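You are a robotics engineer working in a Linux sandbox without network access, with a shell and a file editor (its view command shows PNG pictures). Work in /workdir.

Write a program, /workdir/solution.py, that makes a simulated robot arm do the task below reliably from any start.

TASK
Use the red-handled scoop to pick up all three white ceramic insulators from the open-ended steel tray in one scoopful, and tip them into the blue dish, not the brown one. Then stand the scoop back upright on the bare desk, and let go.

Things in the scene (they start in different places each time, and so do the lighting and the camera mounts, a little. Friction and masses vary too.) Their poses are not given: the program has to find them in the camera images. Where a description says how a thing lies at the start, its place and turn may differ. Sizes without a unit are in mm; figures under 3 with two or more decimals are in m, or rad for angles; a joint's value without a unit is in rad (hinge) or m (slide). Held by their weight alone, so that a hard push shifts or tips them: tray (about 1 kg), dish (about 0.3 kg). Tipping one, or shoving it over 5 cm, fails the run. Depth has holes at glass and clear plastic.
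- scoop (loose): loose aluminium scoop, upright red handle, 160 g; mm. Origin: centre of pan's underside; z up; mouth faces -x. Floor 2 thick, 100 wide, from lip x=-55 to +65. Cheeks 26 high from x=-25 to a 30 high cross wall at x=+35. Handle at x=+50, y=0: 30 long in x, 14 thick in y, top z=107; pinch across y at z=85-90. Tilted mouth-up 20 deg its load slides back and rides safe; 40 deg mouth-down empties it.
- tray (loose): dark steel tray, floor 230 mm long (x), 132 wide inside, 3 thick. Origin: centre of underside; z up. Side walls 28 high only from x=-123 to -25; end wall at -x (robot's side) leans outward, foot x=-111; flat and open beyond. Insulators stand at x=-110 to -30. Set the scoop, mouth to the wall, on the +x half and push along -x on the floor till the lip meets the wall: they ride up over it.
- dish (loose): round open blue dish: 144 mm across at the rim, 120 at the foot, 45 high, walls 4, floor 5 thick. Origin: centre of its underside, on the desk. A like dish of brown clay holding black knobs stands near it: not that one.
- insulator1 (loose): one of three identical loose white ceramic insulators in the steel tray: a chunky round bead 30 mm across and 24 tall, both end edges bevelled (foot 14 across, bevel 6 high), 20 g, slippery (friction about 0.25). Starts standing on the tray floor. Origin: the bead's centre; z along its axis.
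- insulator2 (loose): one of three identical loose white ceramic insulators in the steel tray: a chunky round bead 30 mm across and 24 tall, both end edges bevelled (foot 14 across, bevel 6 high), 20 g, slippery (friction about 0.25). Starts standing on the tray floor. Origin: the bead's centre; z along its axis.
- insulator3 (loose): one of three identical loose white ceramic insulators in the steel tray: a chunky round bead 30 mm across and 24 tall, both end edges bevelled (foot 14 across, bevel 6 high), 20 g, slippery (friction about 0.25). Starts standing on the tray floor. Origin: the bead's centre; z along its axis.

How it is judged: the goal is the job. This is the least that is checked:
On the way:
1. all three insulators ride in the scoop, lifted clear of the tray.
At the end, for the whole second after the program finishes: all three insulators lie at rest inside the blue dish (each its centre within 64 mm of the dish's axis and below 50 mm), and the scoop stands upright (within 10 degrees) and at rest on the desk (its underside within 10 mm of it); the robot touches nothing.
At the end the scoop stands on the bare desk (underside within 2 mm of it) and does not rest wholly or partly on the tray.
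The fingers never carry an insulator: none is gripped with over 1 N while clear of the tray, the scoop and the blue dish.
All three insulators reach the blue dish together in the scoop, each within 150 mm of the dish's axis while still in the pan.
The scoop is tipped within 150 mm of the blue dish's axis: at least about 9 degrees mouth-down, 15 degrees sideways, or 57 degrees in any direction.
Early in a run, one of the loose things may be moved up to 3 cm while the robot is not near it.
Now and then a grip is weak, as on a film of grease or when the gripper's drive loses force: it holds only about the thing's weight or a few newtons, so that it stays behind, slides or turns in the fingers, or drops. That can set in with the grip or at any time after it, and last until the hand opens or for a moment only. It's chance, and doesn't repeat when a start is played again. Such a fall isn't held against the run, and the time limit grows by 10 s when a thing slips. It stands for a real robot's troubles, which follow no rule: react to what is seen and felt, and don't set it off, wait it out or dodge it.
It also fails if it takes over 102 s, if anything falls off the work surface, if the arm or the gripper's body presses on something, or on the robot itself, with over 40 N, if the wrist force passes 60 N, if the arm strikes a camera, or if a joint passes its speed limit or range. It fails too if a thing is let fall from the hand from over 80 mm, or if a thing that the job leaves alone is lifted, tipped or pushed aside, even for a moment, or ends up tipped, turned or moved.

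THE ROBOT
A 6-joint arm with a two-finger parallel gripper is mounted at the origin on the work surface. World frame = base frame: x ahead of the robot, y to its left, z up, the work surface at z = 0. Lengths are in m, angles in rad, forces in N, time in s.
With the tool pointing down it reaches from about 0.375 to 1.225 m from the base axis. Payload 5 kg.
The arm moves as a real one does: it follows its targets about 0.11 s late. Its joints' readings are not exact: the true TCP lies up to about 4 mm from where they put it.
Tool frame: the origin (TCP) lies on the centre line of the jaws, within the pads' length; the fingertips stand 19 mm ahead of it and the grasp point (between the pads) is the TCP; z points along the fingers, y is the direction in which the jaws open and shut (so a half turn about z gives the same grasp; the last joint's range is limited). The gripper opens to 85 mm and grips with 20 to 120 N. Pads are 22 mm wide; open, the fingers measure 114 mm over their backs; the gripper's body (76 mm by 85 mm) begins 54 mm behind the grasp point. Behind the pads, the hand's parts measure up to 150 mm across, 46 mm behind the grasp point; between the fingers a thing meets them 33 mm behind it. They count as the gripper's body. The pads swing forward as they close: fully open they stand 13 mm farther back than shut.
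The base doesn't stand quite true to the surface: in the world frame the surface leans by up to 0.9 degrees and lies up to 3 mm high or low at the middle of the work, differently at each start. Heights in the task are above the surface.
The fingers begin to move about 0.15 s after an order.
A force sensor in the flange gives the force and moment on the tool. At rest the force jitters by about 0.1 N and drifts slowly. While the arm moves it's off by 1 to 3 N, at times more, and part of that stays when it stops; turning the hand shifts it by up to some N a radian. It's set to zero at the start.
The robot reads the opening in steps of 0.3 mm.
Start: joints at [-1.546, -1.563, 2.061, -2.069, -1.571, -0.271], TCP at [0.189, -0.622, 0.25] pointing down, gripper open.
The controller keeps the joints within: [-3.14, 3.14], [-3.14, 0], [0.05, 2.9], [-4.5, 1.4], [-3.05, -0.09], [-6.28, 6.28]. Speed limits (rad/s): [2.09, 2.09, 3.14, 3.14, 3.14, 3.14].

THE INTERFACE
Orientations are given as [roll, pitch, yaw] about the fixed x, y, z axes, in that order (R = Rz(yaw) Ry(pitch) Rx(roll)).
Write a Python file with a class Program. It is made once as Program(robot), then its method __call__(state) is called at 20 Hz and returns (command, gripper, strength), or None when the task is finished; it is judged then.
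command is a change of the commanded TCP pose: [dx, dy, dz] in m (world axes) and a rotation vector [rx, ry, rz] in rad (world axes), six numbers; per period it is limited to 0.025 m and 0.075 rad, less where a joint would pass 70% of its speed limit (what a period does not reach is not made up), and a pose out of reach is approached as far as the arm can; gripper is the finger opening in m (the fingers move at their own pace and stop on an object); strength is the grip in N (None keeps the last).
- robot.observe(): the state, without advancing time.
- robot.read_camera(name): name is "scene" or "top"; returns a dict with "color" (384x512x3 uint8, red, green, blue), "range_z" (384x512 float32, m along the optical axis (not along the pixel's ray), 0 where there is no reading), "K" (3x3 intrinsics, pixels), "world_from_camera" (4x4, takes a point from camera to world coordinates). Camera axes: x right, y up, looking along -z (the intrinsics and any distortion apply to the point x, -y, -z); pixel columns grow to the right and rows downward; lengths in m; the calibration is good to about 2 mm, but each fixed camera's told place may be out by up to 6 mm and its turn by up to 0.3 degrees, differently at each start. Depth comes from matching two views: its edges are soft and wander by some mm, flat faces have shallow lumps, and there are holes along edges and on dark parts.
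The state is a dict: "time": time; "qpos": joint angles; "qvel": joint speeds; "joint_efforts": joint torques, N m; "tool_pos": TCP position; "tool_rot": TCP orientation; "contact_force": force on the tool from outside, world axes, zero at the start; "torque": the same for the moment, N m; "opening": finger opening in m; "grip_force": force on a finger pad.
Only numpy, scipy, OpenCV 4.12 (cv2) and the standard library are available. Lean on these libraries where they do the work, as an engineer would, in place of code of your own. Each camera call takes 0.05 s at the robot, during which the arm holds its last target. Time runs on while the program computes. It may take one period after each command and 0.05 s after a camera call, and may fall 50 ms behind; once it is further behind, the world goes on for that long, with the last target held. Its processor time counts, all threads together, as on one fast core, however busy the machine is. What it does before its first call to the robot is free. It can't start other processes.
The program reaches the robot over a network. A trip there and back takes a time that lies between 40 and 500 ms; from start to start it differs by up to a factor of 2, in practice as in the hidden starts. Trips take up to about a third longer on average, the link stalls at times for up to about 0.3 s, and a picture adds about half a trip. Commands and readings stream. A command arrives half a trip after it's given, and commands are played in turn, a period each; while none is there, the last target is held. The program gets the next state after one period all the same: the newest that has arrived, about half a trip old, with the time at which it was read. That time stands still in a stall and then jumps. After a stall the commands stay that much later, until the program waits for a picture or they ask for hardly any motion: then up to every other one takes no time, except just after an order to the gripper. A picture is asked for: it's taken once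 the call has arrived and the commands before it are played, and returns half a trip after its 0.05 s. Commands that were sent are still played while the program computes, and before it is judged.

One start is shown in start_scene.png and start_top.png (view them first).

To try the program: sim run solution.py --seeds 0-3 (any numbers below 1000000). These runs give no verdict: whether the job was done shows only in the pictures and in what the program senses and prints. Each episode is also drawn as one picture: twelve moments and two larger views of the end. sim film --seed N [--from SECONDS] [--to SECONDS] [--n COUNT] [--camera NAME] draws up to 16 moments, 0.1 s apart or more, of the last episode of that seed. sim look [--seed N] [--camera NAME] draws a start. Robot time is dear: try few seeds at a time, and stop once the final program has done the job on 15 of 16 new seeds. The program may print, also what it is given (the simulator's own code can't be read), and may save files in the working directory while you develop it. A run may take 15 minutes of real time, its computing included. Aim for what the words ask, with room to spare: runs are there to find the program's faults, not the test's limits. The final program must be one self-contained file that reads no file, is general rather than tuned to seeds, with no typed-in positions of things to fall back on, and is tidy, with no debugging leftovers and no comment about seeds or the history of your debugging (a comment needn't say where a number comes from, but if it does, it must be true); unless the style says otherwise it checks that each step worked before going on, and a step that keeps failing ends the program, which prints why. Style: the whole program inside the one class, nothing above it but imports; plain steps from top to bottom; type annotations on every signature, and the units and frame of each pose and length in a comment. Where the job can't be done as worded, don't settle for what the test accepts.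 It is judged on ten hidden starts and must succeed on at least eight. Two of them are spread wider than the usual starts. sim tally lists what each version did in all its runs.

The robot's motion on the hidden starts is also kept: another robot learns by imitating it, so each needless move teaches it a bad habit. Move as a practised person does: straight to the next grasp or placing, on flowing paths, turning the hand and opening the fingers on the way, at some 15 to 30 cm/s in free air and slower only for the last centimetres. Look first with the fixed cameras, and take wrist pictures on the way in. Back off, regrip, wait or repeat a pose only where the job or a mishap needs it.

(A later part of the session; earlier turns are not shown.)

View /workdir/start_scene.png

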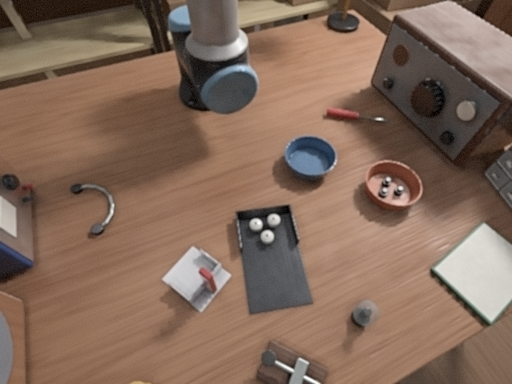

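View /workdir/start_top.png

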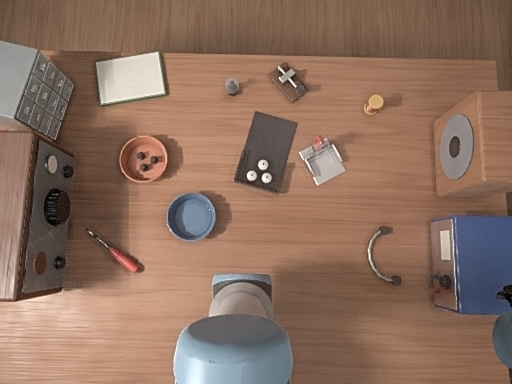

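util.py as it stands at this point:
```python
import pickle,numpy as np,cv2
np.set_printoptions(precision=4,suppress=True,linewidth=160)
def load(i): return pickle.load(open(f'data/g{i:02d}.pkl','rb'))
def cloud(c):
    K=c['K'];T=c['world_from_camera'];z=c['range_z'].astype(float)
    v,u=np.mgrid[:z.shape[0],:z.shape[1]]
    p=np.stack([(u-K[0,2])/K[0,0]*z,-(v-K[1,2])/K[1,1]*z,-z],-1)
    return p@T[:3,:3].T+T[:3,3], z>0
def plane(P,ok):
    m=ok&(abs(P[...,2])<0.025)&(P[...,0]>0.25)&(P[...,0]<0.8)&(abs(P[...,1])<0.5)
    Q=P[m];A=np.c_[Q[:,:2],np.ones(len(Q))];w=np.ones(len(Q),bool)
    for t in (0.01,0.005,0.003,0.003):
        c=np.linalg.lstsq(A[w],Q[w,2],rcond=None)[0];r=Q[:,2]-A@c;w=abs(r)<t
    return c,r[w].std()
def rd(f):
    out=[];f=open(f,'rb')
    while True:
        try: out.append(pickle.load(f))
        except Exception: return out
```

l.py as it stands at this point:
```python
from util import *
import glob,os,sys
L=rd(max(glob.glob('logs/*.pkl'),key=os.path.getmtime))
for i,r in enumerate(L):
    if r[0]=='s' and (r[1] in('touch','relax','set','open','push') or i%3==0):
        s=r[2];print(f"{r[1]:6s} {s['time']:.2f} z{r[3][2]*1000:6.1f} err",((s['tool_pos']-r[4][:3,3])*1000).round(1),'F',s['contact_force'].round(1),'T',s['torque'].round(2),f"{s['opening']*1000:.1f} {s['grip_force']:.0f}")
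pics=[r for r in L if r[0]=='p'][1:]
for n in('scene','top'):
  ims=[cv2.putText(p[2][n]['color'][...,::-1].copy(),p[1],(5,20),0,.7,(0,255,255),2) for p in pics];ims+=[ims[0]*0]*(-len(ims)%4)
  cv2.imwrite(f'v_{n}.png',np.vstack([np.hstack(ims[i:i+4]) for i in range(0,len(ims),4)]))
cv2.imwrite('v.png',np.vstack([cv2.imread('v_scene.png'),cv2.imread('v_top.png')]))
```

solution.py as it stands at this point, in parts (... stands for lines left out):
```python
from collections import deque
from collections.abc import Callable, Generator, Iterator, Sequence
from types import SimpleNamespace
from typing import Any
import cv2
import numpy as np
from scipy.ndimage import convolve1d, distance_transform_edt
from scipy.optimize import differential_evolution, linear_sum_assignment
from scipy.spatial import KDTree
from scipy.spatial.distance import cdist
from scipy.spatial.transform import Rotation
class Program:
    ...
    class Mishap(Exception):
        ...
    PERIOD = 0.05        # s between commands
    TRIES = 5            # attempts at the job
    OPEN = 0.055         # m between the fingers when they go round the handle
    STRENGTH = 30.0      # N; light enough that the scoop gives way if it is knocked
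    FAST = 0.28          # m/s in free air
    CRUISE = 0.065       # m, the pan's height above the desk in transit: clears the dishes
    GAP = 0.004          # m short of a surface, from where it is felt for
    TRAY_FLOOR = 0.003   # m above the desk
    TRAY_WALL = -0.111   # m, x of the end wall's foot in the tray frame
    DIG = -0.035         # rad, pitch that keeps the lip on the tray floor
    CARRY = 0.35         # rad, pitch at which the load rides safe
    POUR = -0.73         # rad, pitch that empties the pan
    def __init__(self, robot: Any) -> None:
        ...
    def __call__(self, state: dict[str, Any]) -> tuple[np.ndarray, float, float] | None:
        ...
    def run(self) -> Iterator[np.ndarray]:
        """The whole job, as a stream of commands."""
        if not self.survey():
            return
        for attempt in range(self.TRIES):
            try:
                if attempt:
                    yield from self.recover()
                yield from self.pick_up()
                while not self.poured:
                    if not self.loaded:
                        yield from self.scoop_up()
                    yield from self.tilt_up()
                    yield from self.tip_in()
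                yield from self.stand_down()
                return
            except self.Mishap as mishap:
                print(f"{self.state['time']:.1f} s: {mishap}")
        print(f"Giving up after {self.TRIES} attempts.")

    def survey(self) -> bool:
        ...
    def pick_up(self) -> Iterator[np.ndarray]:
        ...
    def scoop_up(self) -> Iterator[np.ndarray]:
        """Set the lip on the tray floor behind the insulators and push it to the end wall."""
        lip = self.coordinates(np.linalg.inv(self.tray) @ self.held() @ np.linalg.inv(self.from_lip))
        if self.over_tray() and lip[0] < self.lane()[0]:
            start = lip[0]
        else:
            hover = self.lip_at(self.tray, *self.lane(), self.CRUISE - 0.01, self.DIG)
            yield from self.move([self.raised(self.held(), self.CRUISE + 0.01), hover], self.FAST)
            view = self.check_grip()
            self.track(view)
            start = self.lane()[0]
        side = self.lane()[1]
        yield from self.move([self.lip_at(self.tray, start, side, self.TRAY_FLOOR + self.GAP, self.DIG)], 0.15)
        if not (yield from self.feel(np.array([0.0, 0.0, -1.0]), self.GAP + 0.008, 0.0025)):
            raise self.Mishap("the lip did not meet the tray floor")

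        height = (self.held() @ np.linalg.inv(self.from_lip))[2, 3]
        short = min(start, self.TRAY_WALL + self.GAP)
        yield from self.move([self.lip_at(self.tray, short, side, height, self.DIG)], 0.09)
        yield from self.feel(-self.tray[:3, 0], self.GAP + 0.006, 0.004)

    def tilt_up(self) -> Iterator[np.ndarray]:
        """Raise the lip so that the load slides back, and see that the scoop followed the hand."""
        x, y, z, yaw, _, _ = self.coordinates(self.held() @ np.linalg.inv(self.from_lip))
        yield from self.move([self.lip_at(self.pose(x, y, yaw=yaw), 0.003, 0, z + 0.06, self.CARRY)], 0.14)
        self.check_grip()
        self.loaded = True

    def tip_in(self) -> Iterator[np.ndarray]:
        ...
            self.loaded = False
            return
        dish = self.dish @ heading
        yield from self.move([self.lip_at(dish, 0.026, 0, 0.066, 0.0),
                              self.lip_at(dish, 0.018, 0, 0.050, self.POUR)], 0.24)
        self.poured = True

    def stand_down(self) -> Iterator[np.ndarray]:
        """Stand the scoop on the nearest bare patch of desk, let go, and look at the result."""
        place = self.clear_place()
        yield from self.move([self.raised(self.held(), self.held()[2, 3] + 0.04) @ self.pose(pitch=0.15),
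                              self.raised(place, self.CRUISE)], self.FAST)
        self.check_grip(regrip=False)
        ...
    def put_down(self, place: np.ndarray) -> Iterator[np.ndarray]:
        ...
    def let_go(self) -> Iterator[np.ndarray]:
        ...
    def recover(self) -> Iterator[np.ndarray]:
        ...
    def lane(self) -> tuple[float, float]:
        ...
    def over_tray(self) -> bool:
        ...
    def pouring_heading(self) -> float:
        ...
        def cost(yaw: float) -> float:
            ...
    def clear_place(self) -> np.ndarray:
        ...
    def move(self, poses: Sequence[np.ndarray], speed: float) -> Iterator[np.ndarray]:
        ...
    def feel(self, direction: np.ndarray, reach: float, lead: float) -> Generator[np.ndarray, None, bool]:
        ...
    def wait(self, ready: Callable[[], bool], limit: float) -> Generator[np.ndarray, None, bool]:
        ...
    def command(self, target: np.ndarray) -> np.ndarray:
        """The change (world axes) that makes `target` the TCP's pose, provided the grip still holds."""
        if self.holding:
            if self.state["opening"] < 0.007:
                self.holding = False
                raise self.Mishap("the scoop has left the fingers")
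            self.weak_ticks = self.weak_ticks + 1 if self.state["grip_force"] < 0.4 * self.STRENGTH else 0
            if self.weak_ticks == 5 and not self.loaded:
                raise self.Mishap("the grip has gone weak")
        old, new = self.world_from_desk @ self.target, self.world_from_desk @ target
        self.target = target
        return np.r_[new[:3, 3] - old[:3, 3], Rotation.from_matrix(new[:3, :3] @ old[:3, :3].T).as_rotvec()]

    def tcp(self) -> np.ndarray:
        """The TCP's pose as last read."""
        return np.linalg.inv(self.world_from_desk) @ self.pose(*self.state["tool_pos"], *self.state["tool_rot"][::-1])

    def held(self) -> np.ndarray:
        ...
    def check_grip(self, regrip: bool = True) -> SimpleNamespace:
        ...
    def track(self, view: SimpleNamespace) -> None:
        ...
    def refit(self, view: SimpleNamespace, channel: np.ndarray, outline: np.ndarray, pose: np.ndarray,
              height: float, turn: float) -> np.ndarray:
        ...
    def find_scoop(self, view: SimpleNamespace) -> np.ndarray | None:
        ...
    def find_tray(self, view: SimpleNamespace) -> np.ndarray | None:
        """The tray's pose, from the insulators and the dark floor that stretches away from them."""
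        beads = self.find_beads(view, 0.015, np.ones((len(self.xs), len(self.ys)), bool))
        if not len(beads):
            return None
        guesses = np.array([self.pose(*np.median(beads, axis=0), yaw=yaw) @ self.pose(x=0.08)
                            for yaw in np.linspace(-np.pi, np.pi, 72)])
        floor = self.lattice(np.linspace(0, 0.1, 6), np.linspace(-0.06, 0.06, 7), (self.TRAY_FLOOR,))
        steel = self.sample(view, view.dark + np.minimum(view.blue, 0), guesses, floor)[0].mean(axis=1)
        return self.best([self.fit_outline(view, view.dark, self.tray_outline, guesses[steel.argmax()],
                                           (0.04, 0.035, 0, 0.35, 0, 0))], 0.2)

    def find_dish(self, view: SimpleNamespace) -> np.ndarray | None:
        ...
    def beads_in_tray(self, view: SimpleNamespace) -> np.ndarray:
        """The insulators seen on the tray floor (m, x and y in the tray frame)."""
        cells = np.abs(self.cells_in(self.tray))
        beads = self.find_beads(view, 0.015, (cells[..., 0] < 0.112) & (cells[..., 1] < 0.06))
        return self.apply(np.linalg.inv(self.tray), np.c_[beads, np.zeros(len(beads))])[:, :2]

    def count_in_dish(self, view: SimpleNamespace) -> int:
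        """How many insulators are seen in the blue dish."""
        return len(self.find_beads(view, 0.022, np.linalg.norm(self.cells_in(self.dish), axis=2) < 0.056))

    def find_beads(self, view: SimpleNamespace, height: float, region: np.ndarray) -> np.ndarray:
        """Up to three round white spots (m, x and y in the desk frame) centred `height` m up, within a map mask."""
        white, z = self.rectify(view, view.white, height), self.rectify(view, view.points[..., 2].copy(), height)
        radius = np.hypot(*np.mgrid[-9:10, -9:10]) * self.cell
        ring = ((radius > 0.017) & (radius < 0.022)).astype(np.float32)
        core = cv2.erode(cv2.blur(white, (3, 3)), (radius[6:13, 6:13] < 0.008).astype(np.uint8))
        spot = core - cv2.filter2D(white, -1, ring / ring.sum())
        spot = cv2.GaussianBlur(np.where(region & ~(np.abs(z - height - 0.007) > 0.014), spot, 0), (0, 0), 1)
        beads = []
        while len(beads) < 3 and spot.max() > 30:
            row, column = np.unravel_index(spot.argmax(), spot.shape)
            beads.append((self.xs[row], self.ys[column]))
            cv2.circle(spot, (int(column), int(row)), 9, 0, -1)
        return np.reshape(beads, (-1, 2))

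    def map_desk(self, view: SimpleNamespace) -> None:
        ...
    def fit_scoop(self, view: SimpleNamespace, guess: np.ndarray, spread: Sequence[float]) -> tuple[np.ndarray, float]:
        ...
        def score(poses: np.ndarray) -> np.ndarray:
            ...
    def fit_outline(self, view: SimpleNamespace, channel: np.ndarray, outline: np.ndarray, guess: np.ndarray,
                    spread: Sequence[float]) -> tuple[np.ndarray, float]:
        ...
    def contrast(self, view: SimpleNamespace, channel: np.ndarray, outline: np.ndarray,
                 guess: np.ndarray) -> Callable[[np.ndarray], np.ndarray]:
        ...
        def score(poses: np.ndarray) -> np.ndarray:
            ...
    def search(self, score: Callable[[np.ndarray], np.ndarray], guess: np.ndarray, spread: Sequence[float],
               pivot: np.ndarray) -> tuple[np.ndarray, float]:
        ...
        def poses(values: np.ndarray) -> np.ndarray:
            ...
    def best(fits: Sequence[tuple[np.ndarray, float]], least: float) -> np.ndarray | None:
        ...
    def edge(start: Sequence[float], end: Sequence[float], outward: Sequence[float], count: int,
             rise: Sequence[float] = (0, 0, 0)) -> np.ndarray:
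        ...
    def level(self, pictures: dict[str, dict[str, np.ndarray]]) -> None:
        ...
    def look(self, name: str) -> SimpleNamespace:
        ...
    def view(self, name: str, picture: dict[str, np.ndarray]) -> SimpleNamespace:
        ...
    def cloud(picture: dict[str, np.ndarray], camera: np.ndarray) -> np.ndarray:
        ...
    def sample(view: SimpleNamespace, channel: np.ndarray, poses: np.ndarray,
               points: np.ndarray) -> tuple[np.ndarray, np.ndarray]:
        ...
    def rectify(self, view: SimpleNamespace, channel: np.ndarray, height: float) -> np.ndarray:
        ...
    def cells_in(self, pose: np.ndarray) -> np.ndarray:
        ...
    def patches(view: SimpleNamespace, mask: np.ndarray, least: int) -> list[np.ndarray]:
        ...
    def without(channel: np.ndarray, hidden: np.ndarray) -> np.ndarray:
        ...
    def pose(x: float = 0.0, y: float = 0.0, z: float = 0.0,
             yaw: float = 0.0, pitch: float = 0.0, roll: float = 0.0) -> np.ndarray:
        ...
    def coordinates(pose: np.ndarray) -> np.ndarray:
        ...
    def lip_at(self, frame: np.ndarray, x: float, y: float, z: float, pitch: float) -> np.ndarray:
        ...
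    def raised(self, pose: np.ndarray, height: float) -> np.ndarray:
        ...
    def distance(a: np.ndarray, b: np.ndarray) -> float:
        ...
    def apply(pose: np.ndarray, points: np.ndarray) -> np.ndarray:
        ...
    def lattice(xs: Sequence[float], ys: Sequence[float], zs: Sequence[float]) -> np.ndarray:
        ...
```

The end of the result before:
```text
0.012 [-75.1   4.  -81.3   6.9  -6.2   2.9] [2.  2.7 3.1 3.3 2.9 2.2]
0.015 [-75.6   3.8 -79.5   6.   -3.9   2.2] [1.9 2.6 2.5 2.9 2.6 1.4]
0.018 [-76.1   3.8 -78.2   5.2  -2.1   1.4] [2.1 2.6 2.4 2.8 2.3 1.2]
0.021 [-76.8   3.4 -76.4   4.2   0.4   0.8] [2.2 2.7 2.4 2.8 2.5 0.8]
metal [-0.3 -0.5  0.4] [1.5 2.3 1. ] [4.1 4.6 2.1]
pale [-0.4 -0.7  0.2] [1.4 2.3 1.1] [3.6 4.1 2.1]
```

```bash
cd /workdir; sed -i 's/self.find_beads(view, 0.015,/self.find_beads(view, 0.021,/; s/self.find_beads(view, 0.022,/self.find_beads(view, 0.024,/; s/np.abs(z - height - 0.007) > 0.014/np.abs(z - height - 0.002) > 0.013/' solution.py
cat > wrap.py <<'E'

import pickle, os, time, inspect
Base = Program
class Program(Base):
    BOTH = @BOTH@
    def __init__(self, robot):
        Base.__init__(self, robot)
        self.name=f'logs/r{int(time.time()*1000)%10**9}_{os.getpid()}.pkl'; self.f=open(self.name,'wb'); print(self.name); self.tag=''; self.last=''
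    def where(self):
        f=inspect.currentframe(); names=[]
        while f: names.append(f.f_code.co_name); f=f.f_back
        return '/'.join(n for n in names[::-1] if n in('survey','pick_up','scoop_up','tilt_up','tip_in','stand_down','put_down','recover','let_go','feel','wait','check_grip'))
    def __call__(self, s):
        c=Base.__call__(self,s)
        pickle.dump(('s',self.tag,s,getattr(self,'target',None),self.grip,getattr(self,'world_from_desk',None)),self.f); self.f.flush()
        return c
    def command(self,t):
        self.tag=self.where(); return Base.command(self,t)
    def view(self,name,pic):
        info={k:np.copy(getattr(self,k)) for k in('scoop','tray','dish','beads','grip','target','world_from_desk') if hasattr(self,k)}
        pickle.dump(('p',self.where(),name,pic,self.cameras[name].copy(),self.state,info),self.f)
        return Base.view(self,name,pic)
    def look(self,name):
        v=Base.look(self,name)
        if self.BOTH: Base.look(self,'top' if name=='scene' else 'scene')
        return v
    def fit_scoop(self,v,g,sp):
        p,s=Base.fit_scoop(self,v,g,sp); self.fit=(getattr(self,'fit',())+(round(s,2),))[-3:]; return p,s
    def check_grip(self,*a,**k):
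        g=self.grip;self.fit=()
        try: return Base.check_grip(self,*a,**k)
        finally: print(f"{self.state['time']:.1f} {self.where()} scores {self.fit} grip change",(self.coordinates(g@np.linalg.inv(self.grip))*[1000,1000,1000,57.3,57.3,57.3]).round(1))
    def track(self,v):
        t,d,b=self.tray,self.dish,self.beads.copy(); Base.track(self,v)
        if self.distance(t,self.tray)+self.distance(d,self.dish)>.003: print('  moved: tray',(self.coordinates(np.linalg.inv(t)@self.tray)[[0,1,3]]*[1000,1000,57.3]).round(1),'dish',((self.dish-d)[:2,3]*1000).round(1))
    def feel(self,d,r,l):
        s=self.target; ok=yield from Base.feel(self,d,r,l)
        print(f"{self.state['time']:.1f} {self.where()} {ok} after {(self.target-s)[:3,3]@d*1000:.1f} mm"); return ok
E
mk(){ (cat solution.py; sed "s/@BOTH@/$1/" wrap.py) > dev.py; }; mk True; rm logs/e*; sim run dev.py --seeds 3-6
```

```text
seed 3: ran (29.84 s, 0.44 s of it while the program computed)
  peaks (forces smoothed over 0.04 s; joint_speed as a share of its limit): {'wrist_N': 6.21, 'joint_speed': 0.3}
  printed:
    logs/r218372569_7124.pkl
    8.4 scoop_up/check_grip scores (0.67, 0.66) grip change [ 6.1 -4.9  0.   0.   0.  -0. ]
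    10.1 scoop_up/feel True after 2.5 mm
    13.2 scoop_up/feel False after 10.0 mm
    15.1 tilt_up/check_grip scores (0.54,) grip change [-9.2  0.6 -4.6 -0.  11.7  0. ]
    15.1 s: the scoop has slipped in the fingers
      moved: tray [-7.   0.3  0.2] dish [0. 0.]
    21.4 s: the fingers have no firm hold of the handle
    23.7 s: the fingers have no firm hold of the handle
    26.0 s: the fingers have no firm hold of the handle
    28.3 s: the fingers have no firm hold of the handle
    Giving up after 5 attempts.
seed 4: ran (26.67 s, 0.78 s of it while the program computed)
  peaks (forces smoothed over 0.04 s; joint_speed as a share of its limit): {'wrist_N': 21.42, 'joint_speed': 0.38}
  printed:
    logs/r218372957_7127.pkl
    8.1 scoop_up/check_grip scores (0.59, 0.57) grip change [-12.   -2.3   0.   -0.    0.   -0. ]
    9.8 scoop_up/feel True after 3.7 mm
    12.3 scoop_up/feel False after 10.0 mm
    14.1 tilt_up/check_grip scores (0.73,) grip change [ 1.1 -0.2 -2.   0.  -2.9 -0. ]
    17.2 tip_in/check_grip scores (0.77, 0.75) grip change [ 1.7  5.5  0.  -0.   0.  -0. ]
      moved: tray [-6.  -1.  -0.5] dish [0. 0.]
    21.0 stand_down/check_grip scores (0.77, 0.69) grip change [-3. -4.  0.  0.  0.  0.]
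    22.6 stand_down/put_down/feel True after 2.0 mm
    Done.
seed 5: ran (29.27 s, 0.5 s of it while the program computed)
  peaks (forces smoothed over 0.04 s; joint_speed as a share of its limit): {'wrist_N': 5.71, 'joint_speed': 0.26}
  printed:
    logs/r218372795_7126.pkl
    8.9 scoop_up/check_grip scores (0.64,) grip change [ 1.7 -5.1  2.6  0.   3.8 -0. ]
    10.1 scoop_up/feel True after -1.8 mm
    12.8 scoop_up/feel False after 10.0 mm
    14.9 tilt_up/check_grip scores (0.5,) grip change [-12.6   0.7   9.5  -0.    1.7   0. ]
    14.9 s: the scoop has slipped in the fingers
      moved: tray [-6.7  1.8  0.9] dish [0. 0.]
    20.6 s: the fingers have no firm hold of the handle
    23.0 s: the fingers have no firm hold of the handle
    25.3 s: the fingers have no firm hold of the handle
    27.7 s: the fingers have no firm hold of the handle
    Giving up after 5 attempts.
seed 6: ran (24.67 s, 0.33 s of it while the program computed)
  peaks (forces smoothed over 0.04 s; joint_speed as a share of its limit): {'wrist_N': 4.24, 'joint_speed': 0.28}
  printed:
    logs/r218372952_7128.pkl
    6.1 s: the grip has gone weak
    12.7 scoop_up/check_grip scores (0.65,) grip change [11.  -4.2 -9.2 -0.  -7.2  0. ]
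    12.7 s: the scoop has slipped in the fingers
    18.6 s: the fingers have no firm hold of the handle
    20.9 s: the fingers have no firm hold of the handle
    23.1 s: the fingers have no firm hold of the handle
    Giving up after 5 attempts.
seed 3 drawn, picture: /workdir/pics/film_22_3.png
seed 4 drawn, picture: /workdir/pics/film_22_4.png
seed 5 drawn, picture: /workdir/pics/film_22_5.png
seed 6 drawn, picture: /workdir/pics/film_22_6.png
4 run
```

```bash
cd /workdir; cat > fl.py <<'E'
from util import *
import sys
L=rd(sys.argv[1]);t0,t1=float(sys.argv[2]),float(sys.argv[3]);k=int(sys.argv[4]) if len(sys.argv)>4 else 1
for i,r in enumerate(L):
    if r[0]=='s' and t0<=r[2]['time']<=t1 and r[3] is not None and i%k==0:
        s=r[2];T=r[5]@r[3];R=T[:3,:3];yaw=np.arctan2(R[1,0],R[0,0]);c,n=np.cos(yaw),np.sin(yaw);Z=np.array([[c,n,0],[-n,c,0],[0,0,1]])
        f=lambda v,p:' '.join(f'{x:6.{p}f}' for x in v)
        print(f"{r[1][-14:]:14s} {s['time']:.2f} z{r[3][2,3]*1000:6.1f} e",f(Z@(s['tool_pos']-T[:3,3])*1000,1),'F',f(Z@s['contact_force'],1),'T',f((Z@s['torque'])[:2],2),f"{s['opening']*1000:.1f} {s['grip_force']:.0f}")
E
python3 fl.py logs/r218372569_7124.pkl 9.1 14.3; echo; python3 fl.py logs/r218372952_7128.pkl 4.6 6.3
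cat > ov.py <<'E'
from util import *
from solution import Program
import sys
def getview(r):
    P=Program(None);P.cameras[r[2]]=r[4];P.state=r[5]
    for k,v in r[6].items(): setattr(P,k,v)
    return P,P.view(r[2],r[3])
def crop(P,v,r,Ts,S=4,W=96):
    u=v.projection@Ts[0][0][:,3];u=(u[:2]/u[2]).round()
    im=cv2.resize(cv2.getRectSubPix(np.ascontiguousarray(r[3]['color'][...,::-1]),(W+1,W+1),tuple(u)),None,fx=S,fy=S,interpolation=cv2.INTER_CUBIC)
    for T,col in Ts:
        pts=np.vstack([P.scoop_outline[:,0],P.scoop_outline[:,1],P.lattice((.035,.065),(-.007,.007),(.05,.107))]);q=v.projection@T@np.c_[pts,np.ones(len(pts))].T
        for x in (q[:2]/q[2]).T: cv2.circle(im,tuple(np.round((x-u+W/2+.5)*S-.5).astype(int)),1,col,-1)
    return im
def sheet(ims,n=5):
    ims=ims+[ims[0]*0]*(-len(ims)%n);cv2.imwrite('v.png',np.vstack([np.hstack(ims[i:i+n]) for i in range(0,len(ims),n)]))
if __name__=='__main__':
  ims=[]
  for f in sys.argv[1:]:
    for r in rd(f):
      if r[0]=='p' and 'check_grip' in r[1]:
        P,v=getview(r);e=P.tcp()@np.linalg.inv(P.grip)
        s,sc=P.fit_scoop(v,e@P.pose(z=-.014),(0.02, 0.012, 0.022, 0, 0.75, 0))
        ims.append(cv2.putText(crop(P,v,r,[(e,(0,0,255)),(s,(0,255,0))]),f'{f[-8:-4]} {r[1][:7]} {sc:.2f}',(3,15),0,.55,(0,255,255),1))
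  sheet(ims)
E
python3 ov.py logs/r*
```

View /workdir/v.png

```text
scoop_up       9.12 z  98.3 e  -17.6   -5.1   37.5 F   -1.3   -0.4   -1.5 T  -0.03   0.17 13.6 29
scoop_up       9.17 z  97.6 e  -15.5   -4.5   33.2 F   -1.8    0.2   -0.3 T  -0.03   0.17 13.6 29
scoop_up       9.22 z  97.4 e  -12.9   -3.7   27.7 F   -2.7    0.2   -1.3 T  -0.02   0.14 13.6 29
scoop_up       9.27 z  97.4 e  -10.1   -2.9   21.6 F   -2.8   -0.1   -2.2 T  -0.02   0.12 13.6 29
p_up/feel/feel 9.32 z  96.9 e   -7.5   -2.2   16.2 F   -2.0   -1.6   -2.4 T  -0.01   0.09 13.6 29
p_up/feel/feel 9.37 z  96.4 e   -5.2   -1.5   11.5 F   -2.6   -0.2   -2.4 T  -0.01   0.08 13.6 29
p_up/feel/feel 9.42 z  95.9 e   -3.3   -0.9    7.9 F   -2.9   -0.2   -2.4 T  -0.01   0.06 13.6 29
p_up/feel/feel 9.47 z  95.4 e   -2.0   -0.5    5.5 F   -1.8   -0.7   -1.9 T  -0.01   0.08 13.6 29
p_up/feel/feel 9.52 z  94.9 e   -1.2   -0.3    4.1 F   -1.7   -0.4   -2.2 T  -0.01   0.08 13.6 29
p_up/feel/feel 9.57 z  94.9 e   -0.7   -0.1    3.1 F   -1.5   -0.6   -1.4 T  -0.01   0.08 13.6 29
p_up/feel/feel 9.62 z  94.9 e   -0.4   -0.1    2.6 F   -2.0   -0.5   -1.6 T  -0.01   0.10 13.6 29
p_up/feel/feel 9.67 z  94.6 e   -0.3   -0.0    2.5 F   -1.9   -0.3   -1.4 T  -0.01   0.11 13.6 29
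p_up/feel/feel 9.72 z  94.2 e   -0.2   -0.0    2.5 F   -1.9   -0.3   -1.5 T  -0.02   0.12 13.6 29
p_up/feel/feel 9.77 z  93.8 e   -0.2   -0.0    2.5 F   -1.8   -0.1   -1.1 T  -0.02   0.11 13.6 29
p_up/feel/feel 9.82 z  93.3 e   -0.2   -0.0    2.5 F   -1.6   -0.0   -1.6 T  -0.01   0.12 13.6 29
p_up/feel/feel 9.87 z  92.8 e   -0.2   -0.0    2.5 F   -2.3   -0.2   -1.1 T   0.00   0.17 13.6 29
p_up/feel/feel 9.92 z  92.6 e   -0.1   -0.0    2.5 F   -1.6   -0.5    1.0 T   0.03   0.22 13.6 30
p_up/feel/feel 9.97 z  92.5 e   -0.0   -0.0    2.5 F   -1.6   -0.7    1.2 T   0.05   0.34 13.6 30
p_up/feel/feel 10.02 z  94.9 e    0.1    0.0    0.0 F   -1.6    0.4    2.1 T   0.19   0.29 13.6 29
scoop_up       10.07 z  94.9 e    0.2    0.0   -0.2 F   -1.1    0.1    3.8 T   0.18   0.27 13.6 29
scoop_up       10.12 z  94.9 e    0.6    0.0   -0.4 F   -1.1   -0.2    4.9 T   0.26   0.25 13.6 29
scoop_up       10.17 z  94.9 e    1.3    0.0   -0.7 F   -1.0    0.3    5.4 T   0.44   0.41 13.6 29
scoop_up       10.22 z  94.9 e    2.6    0.0   -1.1 F   -0.6    0.3    6.3 T   0.54   0.27 13.6 29
scoop_up       10.27 z  94.9 e    4.4    0.0   -1.4 F   -0.6   -0.4    6.0 T   0.35   0.28 13.6 29
scoop_up       10.32 z  94.9 e    7.0    0.0   -1.6 F   -0.8   -0.6    5.2 T   0.27   0.30 13.6 29
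scoop_up       10.37 z  94.9 e   10.1    0.0   -1.1 F   -3.0    0.2   -0.3 T   0.24   0.38 13.6 29
scoop_up       10.42 z  94.9 e   13.8    0.0   -0.5 F   -2.5   -0.9   -2.0 T  -0.03   0.15 13.6 29
scoop_up       10.47 z  94.9 e   17.9   -0.0   -0.1 F   -2.3   -0.3   -2.2 T  -0.02   0.10 13.6 29
scoop_up       10.52 z  94.9 e   22.0   -0.0    0.1 F   -2.0   -0.6   -2.0 T  -0.02   0.08 13.6 29
scoop_up       10.57 z  94.9 e   25.7   -0.0    0.2 F   -1.7    0.1   -2.3 T  -0.02   0.07 13.6 29
scoop_up       10.62 z  94.9 e   29.0   -0.0    0.3 F   -1.5   -1.1   -2.7 T  -0.01   0.05 13.6 29
scoop_up       10.67 z  94.9 e   31.6   -0.0    0.3 F   -1.1   -0.6   -2.6 T  -0.01   0.05 13.6 29
scoop_up       10.72 z  94.9 e   33.5   -0.0    0.3 F   -0.4   -0.3   -3.0 T  -0.02   0.04 13.6 29
scoop_up       10.77 z  94.9 e   34.8   -0.0    0.3 F   -1.2   -0.3   -2.7 T  -0.02   0.05 13.6 29
scoop_up       10.82 z  94.9 e   35.6   -0.0    0.3 F   -1.5    0.4   -1.7 T  -0.02   0.08 13.6 29
scoop_up       10.87 z  94.9 e   36.0   -0.0    0.4 F   -1.4   -0.4   -2.8 T  -0.01   0.08 13.6 29
scoop_up       10.92 z  94.9 e   36.1    0.0    0.4 F   -1.5   -1.1   -2.0 T  -0.02   0.11 13.6 29
scoop_up       10.97 z  94.9 e   36.2    0.0    0.4 F   -1.4   -0.2   -2.3 T  -0.02   0.11 13.6 29
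scoop_up       11.02 z  94.9 e   36.2    0.0    0.4 F   -1.2   -0.3   -2.0 T  -0.02   0.11 13.6 29
scoop_up       11.07 z  94.9 e   36.3    0.0    0.4 F   -1.5    0.3   -2.8 T  -0.02   0.11 13.6 29
scoop_up       11.12 z  94.9 e   36.3    0.0    0.4 F   -1.0    0.3   -2.8 T  -0.02   0.11 13.6 29
scoop_up       11.17 z  94.9 e   36.3    0.0    0.4 F   -1.7   -0.0   -2.8 T  -0.02   0.12 13.6 29
scoop_up       11.22 z  94.9 e   36.3    0.0    0.4 F   -1.7   -0.4   -1.5 T  -0.02   0.11 13.6 29
scoop_up       11.27 z  94.9 e   36.3    0.0    0.4 F   -2.1   -0.4   -3.0 T  -0.02   0.12 13.6 29
scoop_up       11.32 z  94.9 e   36.3    0.0    0.4 F   -2.5   -0.7   -2.8 T  -0.02   0.11 13.6 29
scoop_up       11.37 z  94.9 e   36.2    0.0    0.4 F   -1.3    0.5   -1.5 T  -0.02   0.10 13.6 29
scoop_up       11.42 z  94.9 e   36.1    0.0    0.4 F   -0.9   -0.3   -2.3 T  -0.04   0.04 13.6 29
scoop_up       11.47 z  94.9 e   35.8    0.0    0.4 F   -2.3   -0.4   -2.6 T  -0.02   0.09 13.6 29
scoop_up       11.52 z  94.9 e   35.0    0.0    0.4 F   -1.4    0.2   -2.5 T  -0.02   0.10 13.6 29
scoop_up       11.57 z  94.9 e   33.6    0.0    0.3 F   -2.4    0.3   -2.0 T  -0.01   0.10 13.6 29
scoop_up       11.62 z  94.9 e   31.4    0.0    0.3 F   -1.0   -0.2   -2.3 T  -0.02   0.10 13.6 29
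scoop_up       11.67 z  94.9 e   28.6    0.0    0.3 F   -0.9   -0.3   -2.9 T  -0.03   0.06 13.6 29
scoop_up       11.72 z  94.9 e   25.1    0.0    0.2 F   -2.0    0.4   -2.5 T  -0.03   0.07 13.6 29
scoop_up       11.77 z  94.9 e   21.1    0.0    0.2 F   -1.5   -0.8   -2.5 T  -0.01   0.10 13.6 29
scoop_up       11.82 z  94.9 e   17.0    0.0    0.1 F   -1.3   -0.5   -3.7 T  -0.01  -0.10 13.6 29
scoop_up       11.87 z  94.9 e   13.0    0.0    0.1 F   -0.4    0.5   -3.6 T  -0.00  -0.02 13.6 29
p_up/feel/feel 11.92 z  94.9 e   10.1    0.0    0.0 F   -0.7    0.3   -2.4 T  -0.01  -0.00 13.6 29
p_up/feel/feel 11.97 z  94.9 e    7.9    0.0    0.0 F   -1.6    0.1   -3.1 T  -0.01   0.08 13.6 29
p_up/feel/feel 12.02 z  94.9 e    6.3    0.0   -0.0 F   -1.8   -0.3   -2.9 T  -0.01   0.15 13.6 29
p_up/feel/feel 12.07 z  94.9 e    5.3    0.0   -0.1 F   -1.7   -0.7   -2.9 T  -0.01   0.08 13.6 29
p_up/feel/feel 12.12 z  94.9 e    5.0    0.0   -0.1 F   -1.7    0.1   -2.3 T  -0.01   0.10 13.6 29
p_up/feel/feel 12.17 z  94.9 e    4.4    0.0   -0.1 F   -1.2   -0.5   -3.0 T  -0.01   0.05 13.6 29
p_up/feel/feel 12.22 z  94.9 e    4.1    0.0   -0.1 F   -1.5   -0.5   -2.8 T  -0.01   0.01 13.6 29
p_up/feel/feel 12.27 z  94.9 e    4.0    0.0   -0.0 F   -1.6   -0.3   -2.4 T  -0.02  -0.00 13.6 29
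p_up/feel/feel 12.32 z  94.9 e    4.0    0.0   -0.1 F   -1.3   -0.1   -2.9 T  -0.02   0.01 13.6 29
p_up/feel/feel 12.37 z  94.9 e    4.0    0.0   -0.1 F   -1.3   -0.5   -2.7 T  -0.01   0.01 13.6 29
p_up/feel/feel 12.42 z  94.9 e    4.0    0.0   -0.1 F    0.9   -0.3   -1.9 T  -0.11  -0.64 13.6 30
p_up/feel/feel 12.47 z  94.9 e    4.0   -0.0    0.1 F    1.2   -1.0   -1.6 T  -0.07  -0.83 13.6 30
p_up/feel/feel 12.52 z  94.9 e    4.0   -0.0    0.2 F    0.8   -0.6   -2.2 T  -0.06  -0.71 13.6 29
p_up/feel/feel 12.57 z  94.9 e    4.0   -0.0    0.2 F    0.9   -0.4   -1.9 T  -0.05  -0.76 13.6 29
p_up/feel/feel 12.62 z  94.9 e    4.0   -0.0    0.2 F    1.5   -0.2   -2.1 T  -0.05  -0.84 13.6 29
p_up/feel/feel 12.67 z  94.9 e    4.0   -0.0    0.2 F    1.0   -0.2   -2.0 T  -0.04  -0.83 13.6 29
p_up/feel/feel 12.72 z  94.9 e    4.0   -0.0    0.2 F    0.8    0.0   -2.0 T  -0.04  -0.82 13.6 29
p_up/feel/feel 12.77 z  94.9 e    4.0   -0.0    0.2 F    1.0   -0.4   -1.9 T  -0.03  -0.79 13.6 29
p_up/feel/feel 12.82 z  94.9 e    3.9   -0.0    0.2 F    0.8   -0.2   -2.2 T  -0.03  -0.77 13.6 29
p_up/feel/feel 12.87 z  94.9 e    3.4   -0.0    0.2 F    0.7   -0.4   -1.9 T  -0.02  -0.76 13.6 29
p_up/feel/feel 12.92 z  94.9 e    3.0   -0.0    0.2 F    1.4    0.3   -2.0 T  -0.02  -0.76 13.6 29
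p_up/feel/feel 12.97 z  94.9 e    2.6   -0.0    0.2 F    1.0   -0.2   -2.5 T  -0.01  -0.79 13.6 29
p_up/feel/feel 13.02 z  94.9 e    2.3   -0.0    0.2 F    1.3    0.1   -2.0 T  -0.00  -0.82 13.6 29
p_up/feel/feel 13.07 z  94.9 e    1.9   -0.0    0.2 F    0.8    0.2   -2.4 T  -0.01  -0.83 13.6 29
p_up/feel/feel 13.12 z  94.9 e    1.4   -0.0    0.2 F    0.5   -0.3   -2.3 T  -0.01  -0.80 13.6 29
tilt_up        13.17 z  94.9 e    0.8   -0.0    0.1 F    0.6   -0.2   -1.9 T  -0.02  -0.74 13.6 29
tilt_up        13.22 z  95.1 e    0.2   -0.0   -0.1 F    0.7   -0.6   -1.8 T  -0.01  -0.73 13.6 29
tilt_up        13.27 z  95.4 e   -0.5   -0.0   -0.4 F    0.9   -0.3   -2.3 T  -0.01  -0.77 13.6 29
tilt_up        13.32 z  96.1 e   -1.5   -0.0   -1.1 F    1.1   -0.3   -1.8 T  -0.00  -0.79 13.6 29
tilt_up        13.37 z  97.1 e   -3.0   -0.0   -2.1 F    0.7   -0.1   -2.2 T   0.01  -0.79 13.6 29
tilt_up        13.42 z  98.3 e   -4.8    0.0   -3.4 F    0.8   -0.3   -2.3 T   0.01  -0.79 13.6 29
tilt_up        13.47 z  99.7 e   -7.0    0.0   -4.8 F    1.3   -0.1   -2.1 T   0.01  -0.81 13.6 29
tilt_up        13.52 z 101.2 e   -9.3    0.0   -6.3 F    0.7   -0.5   -1.7 T   0.02  -0.68 13.6 30
tilt_up        13.57 z 102.6 e  -11.5    0.1   -7.7 F   -0.1   -0.2   -2.9 T  -0.01  -0.67 13.6 29
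tilt_up        13.62 z 103.9 e  -13.5    0.1   -8.9 F   -0.4   -0.7   -3.2 T  -0.01  -0.45 13.6 29
tilt_up        13.67 z 105.2 e  -15.3    0.1   -9.9 F   -2.0   -0.2   -2.9 T  -0.01   0.03 13.6 29
tilt_up        13.72 z 106.4 e  -16.7    0.1  -10.6 F   -3.1   -0.8   -3.5 T  -0.01   0.12 13.6 29
tilt_up        13.77 z 107.6 e  -17.5    0.1  -11.0 F   -3.3   -1.6   -2.1 T  -0.01   0.05 13.6 29
tilt_up        13.82 z 108.7 e  -17.7    0.1  -10.9 F   -1.8   -1.1   -2.8 T  -0.01  -0.03 13.6 29
tilt_up        13.87 z 109.7 e  -17.5    0.1  -10.6 F   -2.9   -1.2   -3.0 T  -0.01  -0.13 13.6 29
tilt_up        13.92 z 110.5 e  -17.0    0.1  -10.0 F   -2.2    0.1   -3.1 T  -0.01  -0.22 13.6 29
tilt_up        13.97 z 111.2 e  -16.1    0.1   -9.3 F   -2.7   -0.4   -3.3 T  -0.02  -0.32 13.6 29
tilt_up        14.02 z 111.7 e  -14.9    0.1   -8.4 F   -3.2    0.0   -2.1 T  -0.01  -0.40 13.6 29
tilt_up        14.07 z 112.0 e  -13.3    0.1   -7.4 F   -4.4   -0.7   -2.2 T  -0.02  -0.47 13.6 29
tilt_up        14.12 z 112.2 e  -11.5    0.1   -6.3 F   -3.5   -0.1   -2.7 T  -0.02  -0.55 13.6 29
tilt_up        14.17 z 112.3 e   -9.5    0.1   -5.2 F   -2.7   -0.1   -2.4 T  -0.01  -0.63 13.6 29
tilt_up        14.22 z 112.3 e   -7.5    0.0   -4.1 F   -2.3   -0.2   -2.7 T  -0.02  -0.73 13.6 29
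er/let_go/wait 14.27 z 112.3 e   -5.6    0.0   -3.0 F   -2.9   -0.0   -2.8 T  -0.02  -0.81 13.6 29

pick_up        4.61 z 103.2 e  -32.7   -0.2   48.8 F   -6.7   -2.5    1.3 T  -0.08   0.26 54.9 0
pick_up        4.66 z  97.0 e  -27.7   -0.2   50.2 F   -6.9   -3.0    1.5 T  -0.09   0.22 54.9 0
pick_up        4.71 z  92.3 e  -21.9   -0.2   49.4 F   -6.7   -2.5    1.9 T  -0.07   0.18 54.9 0
pick_up        4.76 z  89.2 e  -16.1   -0.2   46.4 F   -4.6   -2.5    1.5 T  -0.10   0.15 54.9 0
pick_up        4.81 z  87.7 e  -10.9   -0.2   41.5 F   -4.5   -1.9    0.8 T  -0.07   0.11 54.9 0
pick_up        4.86 z  87.1 e   -6.7   -0.2   35.1 F   -4.7   -2.3    0.8 T  -0.07   0.08 54.9 0
pick_up        4.91 z  87.0 e   -3.7   -0.2   27.9 F   -4.4   -1.2   -0.2 T  -0.08   0.08 54.9 0
pick_up/wait   4.96 z  87.0 e   -1.8   -0.1   20.7 F   -5.0   -1.8    0.1 T  -0.08   0.10 54.9 0
pick_up/wait   5.01 z  87.0 e   -0.8   -0.0   14.2 F   -4.4   -1.6   -0.0 T  -0.07   0.13 54.9 0
pick_up/wait   5.06 z  87.0 e   -0.4    0.0    8.8 F   -5.2   -2.0    0.5 T  -0.07   0.14 54.9 0
pick_up/wait   5.11 z  87.0 e   -0.3    0.1    4.9 F   -4.3   -2.4   -1.3 T  -0.07   0.16 54.9 0
pick_up/wait   5.16 z  87.0 e   -0.2    0.1    2.4 F   -5.3   -2.1   -0.5 T  -0.08   0.16 54.9 0
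pick_up/wait   5.21 z  87.0 e   -0.2    0.1    1.0 F   -5.8   -2.3   -0.1 T  -0.09   0.18 54.9 0
pick_up/wait   5.26 z  87.0 e   -0.1    0.1    0.3 F   -5.6   -2.2   -0.1 T  -0.09   0.18 54.9 0
pick_up/wait   5.31 z  87.0 e   -0.1    0.0    0.1 F   -5.6   -2.2    0.4 T  -0.09   0.17 54.9 0
pick_up/wait   5.36 z  87.0 e   -0.0    0.0    0.0 F   -5.7   -2.2    0.1 T  -0.09   0.18 52.5 0
pick_up/wait   5.41 z  87.0 e   -0.0    0.0   -0.0 F   -6.3   -2.2    0.5 T  -0.08   0.18 45.4 0
pick_up/wait   5.46 z  87.0 e    0.0    0.0    0.0 F   -5.9   -2.4    0.8 T  -0.08   0.18 38.1 0
pick_up/wait   5.51 z  87.0 e   -0.0    0.0   -0.0 F   -6.2   -2.6    0.5 T  -0.09   0.18 30.5 0
pick_up/wait   5.56 z  87.0 e    0.0    0.0   -0.0 F   -6.0   -3.7    1.0 T  -0.25   0.21 23.1 0
pick_up/wait   5.61 z  87.0 e    0.0    0.0    0.0 F   -6.2   -1.9    1.1 T   0.03   0.17 15.5 0
scoop_up       5.66 z  87.2 e    0.2   -0.1    0.0 F   -5.9   -2.0    3.9 T   0.38   0.46 13.6 30
scoop_up       5.71 z  87.9 e    0.2   -0.0   -0.7 F   -5.9   -1.8    3.9 T   0.32   0.33 13.6 30
scoop_up       5.76 z  89.8 e    0.2   -0.0   -2.6 F   -6.0   -1.6    4.2 T   0.31   0.32 13.6 30
scoop_up       5.81 z  93.5 e    0.1   -0.0   -6.3 F   -5.6   -1.3    2.4 T   0.35   0.08 13.6 30
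scoop_up       5.86 z  99.3 e    0.0   -0.1  -12.2 F   -5.5   -2.5    2.1 T  -0.10   0.10 13.6 30
scoop_up       5.91 z 107.4 e   -0.1   -0.1  -20.2 F   -5.3   -2.5    1.5 T  -0.05   0.08 13.9 10
scoop_up       5.96 z 117.1 e   -0.5   -0.6  -30.0 F   -5.2   -2.5    0.8 T  -0.07   0.08 13.9 7
scoop_up       6.01 z 127.6 e   -1.6   -1.8  -40.4 F   -5.6   -2.3   -0.6 T  -0.07   0.14 13.9 7
scoop_up       6.06 z 137.6 e   -3.4   -4.2  -49.8 F   -5.9   -2.2   -0.7 T  -0.09   0.16 13.9 7
er/let_go/wait 6.11 z 137.6 e   -3.5   -4.2  -48.3 F   -6.5   -2.6   -0.8 T  -0.09   0.16 13.9 7
er/let_go/wait 6.16 z 137.6 e   -3.5   -4.2  -45.4 F   -5.8   -2.3   -2.0 T  -0.09   0.15 13.9 7
er/let_go/wait 6.21 z 137.6 e   -3.5   -4.1  -40.6 F   -6.6   -2.4   -0.6 T  -0.11   0.16 13.9 5
er/let_go/wait 6.26 z 137.6 e   -3.4   -4.0  -33.9 F   -6.3   -1.8   -0.6 T  -0.12   0.17 13.9 4
```

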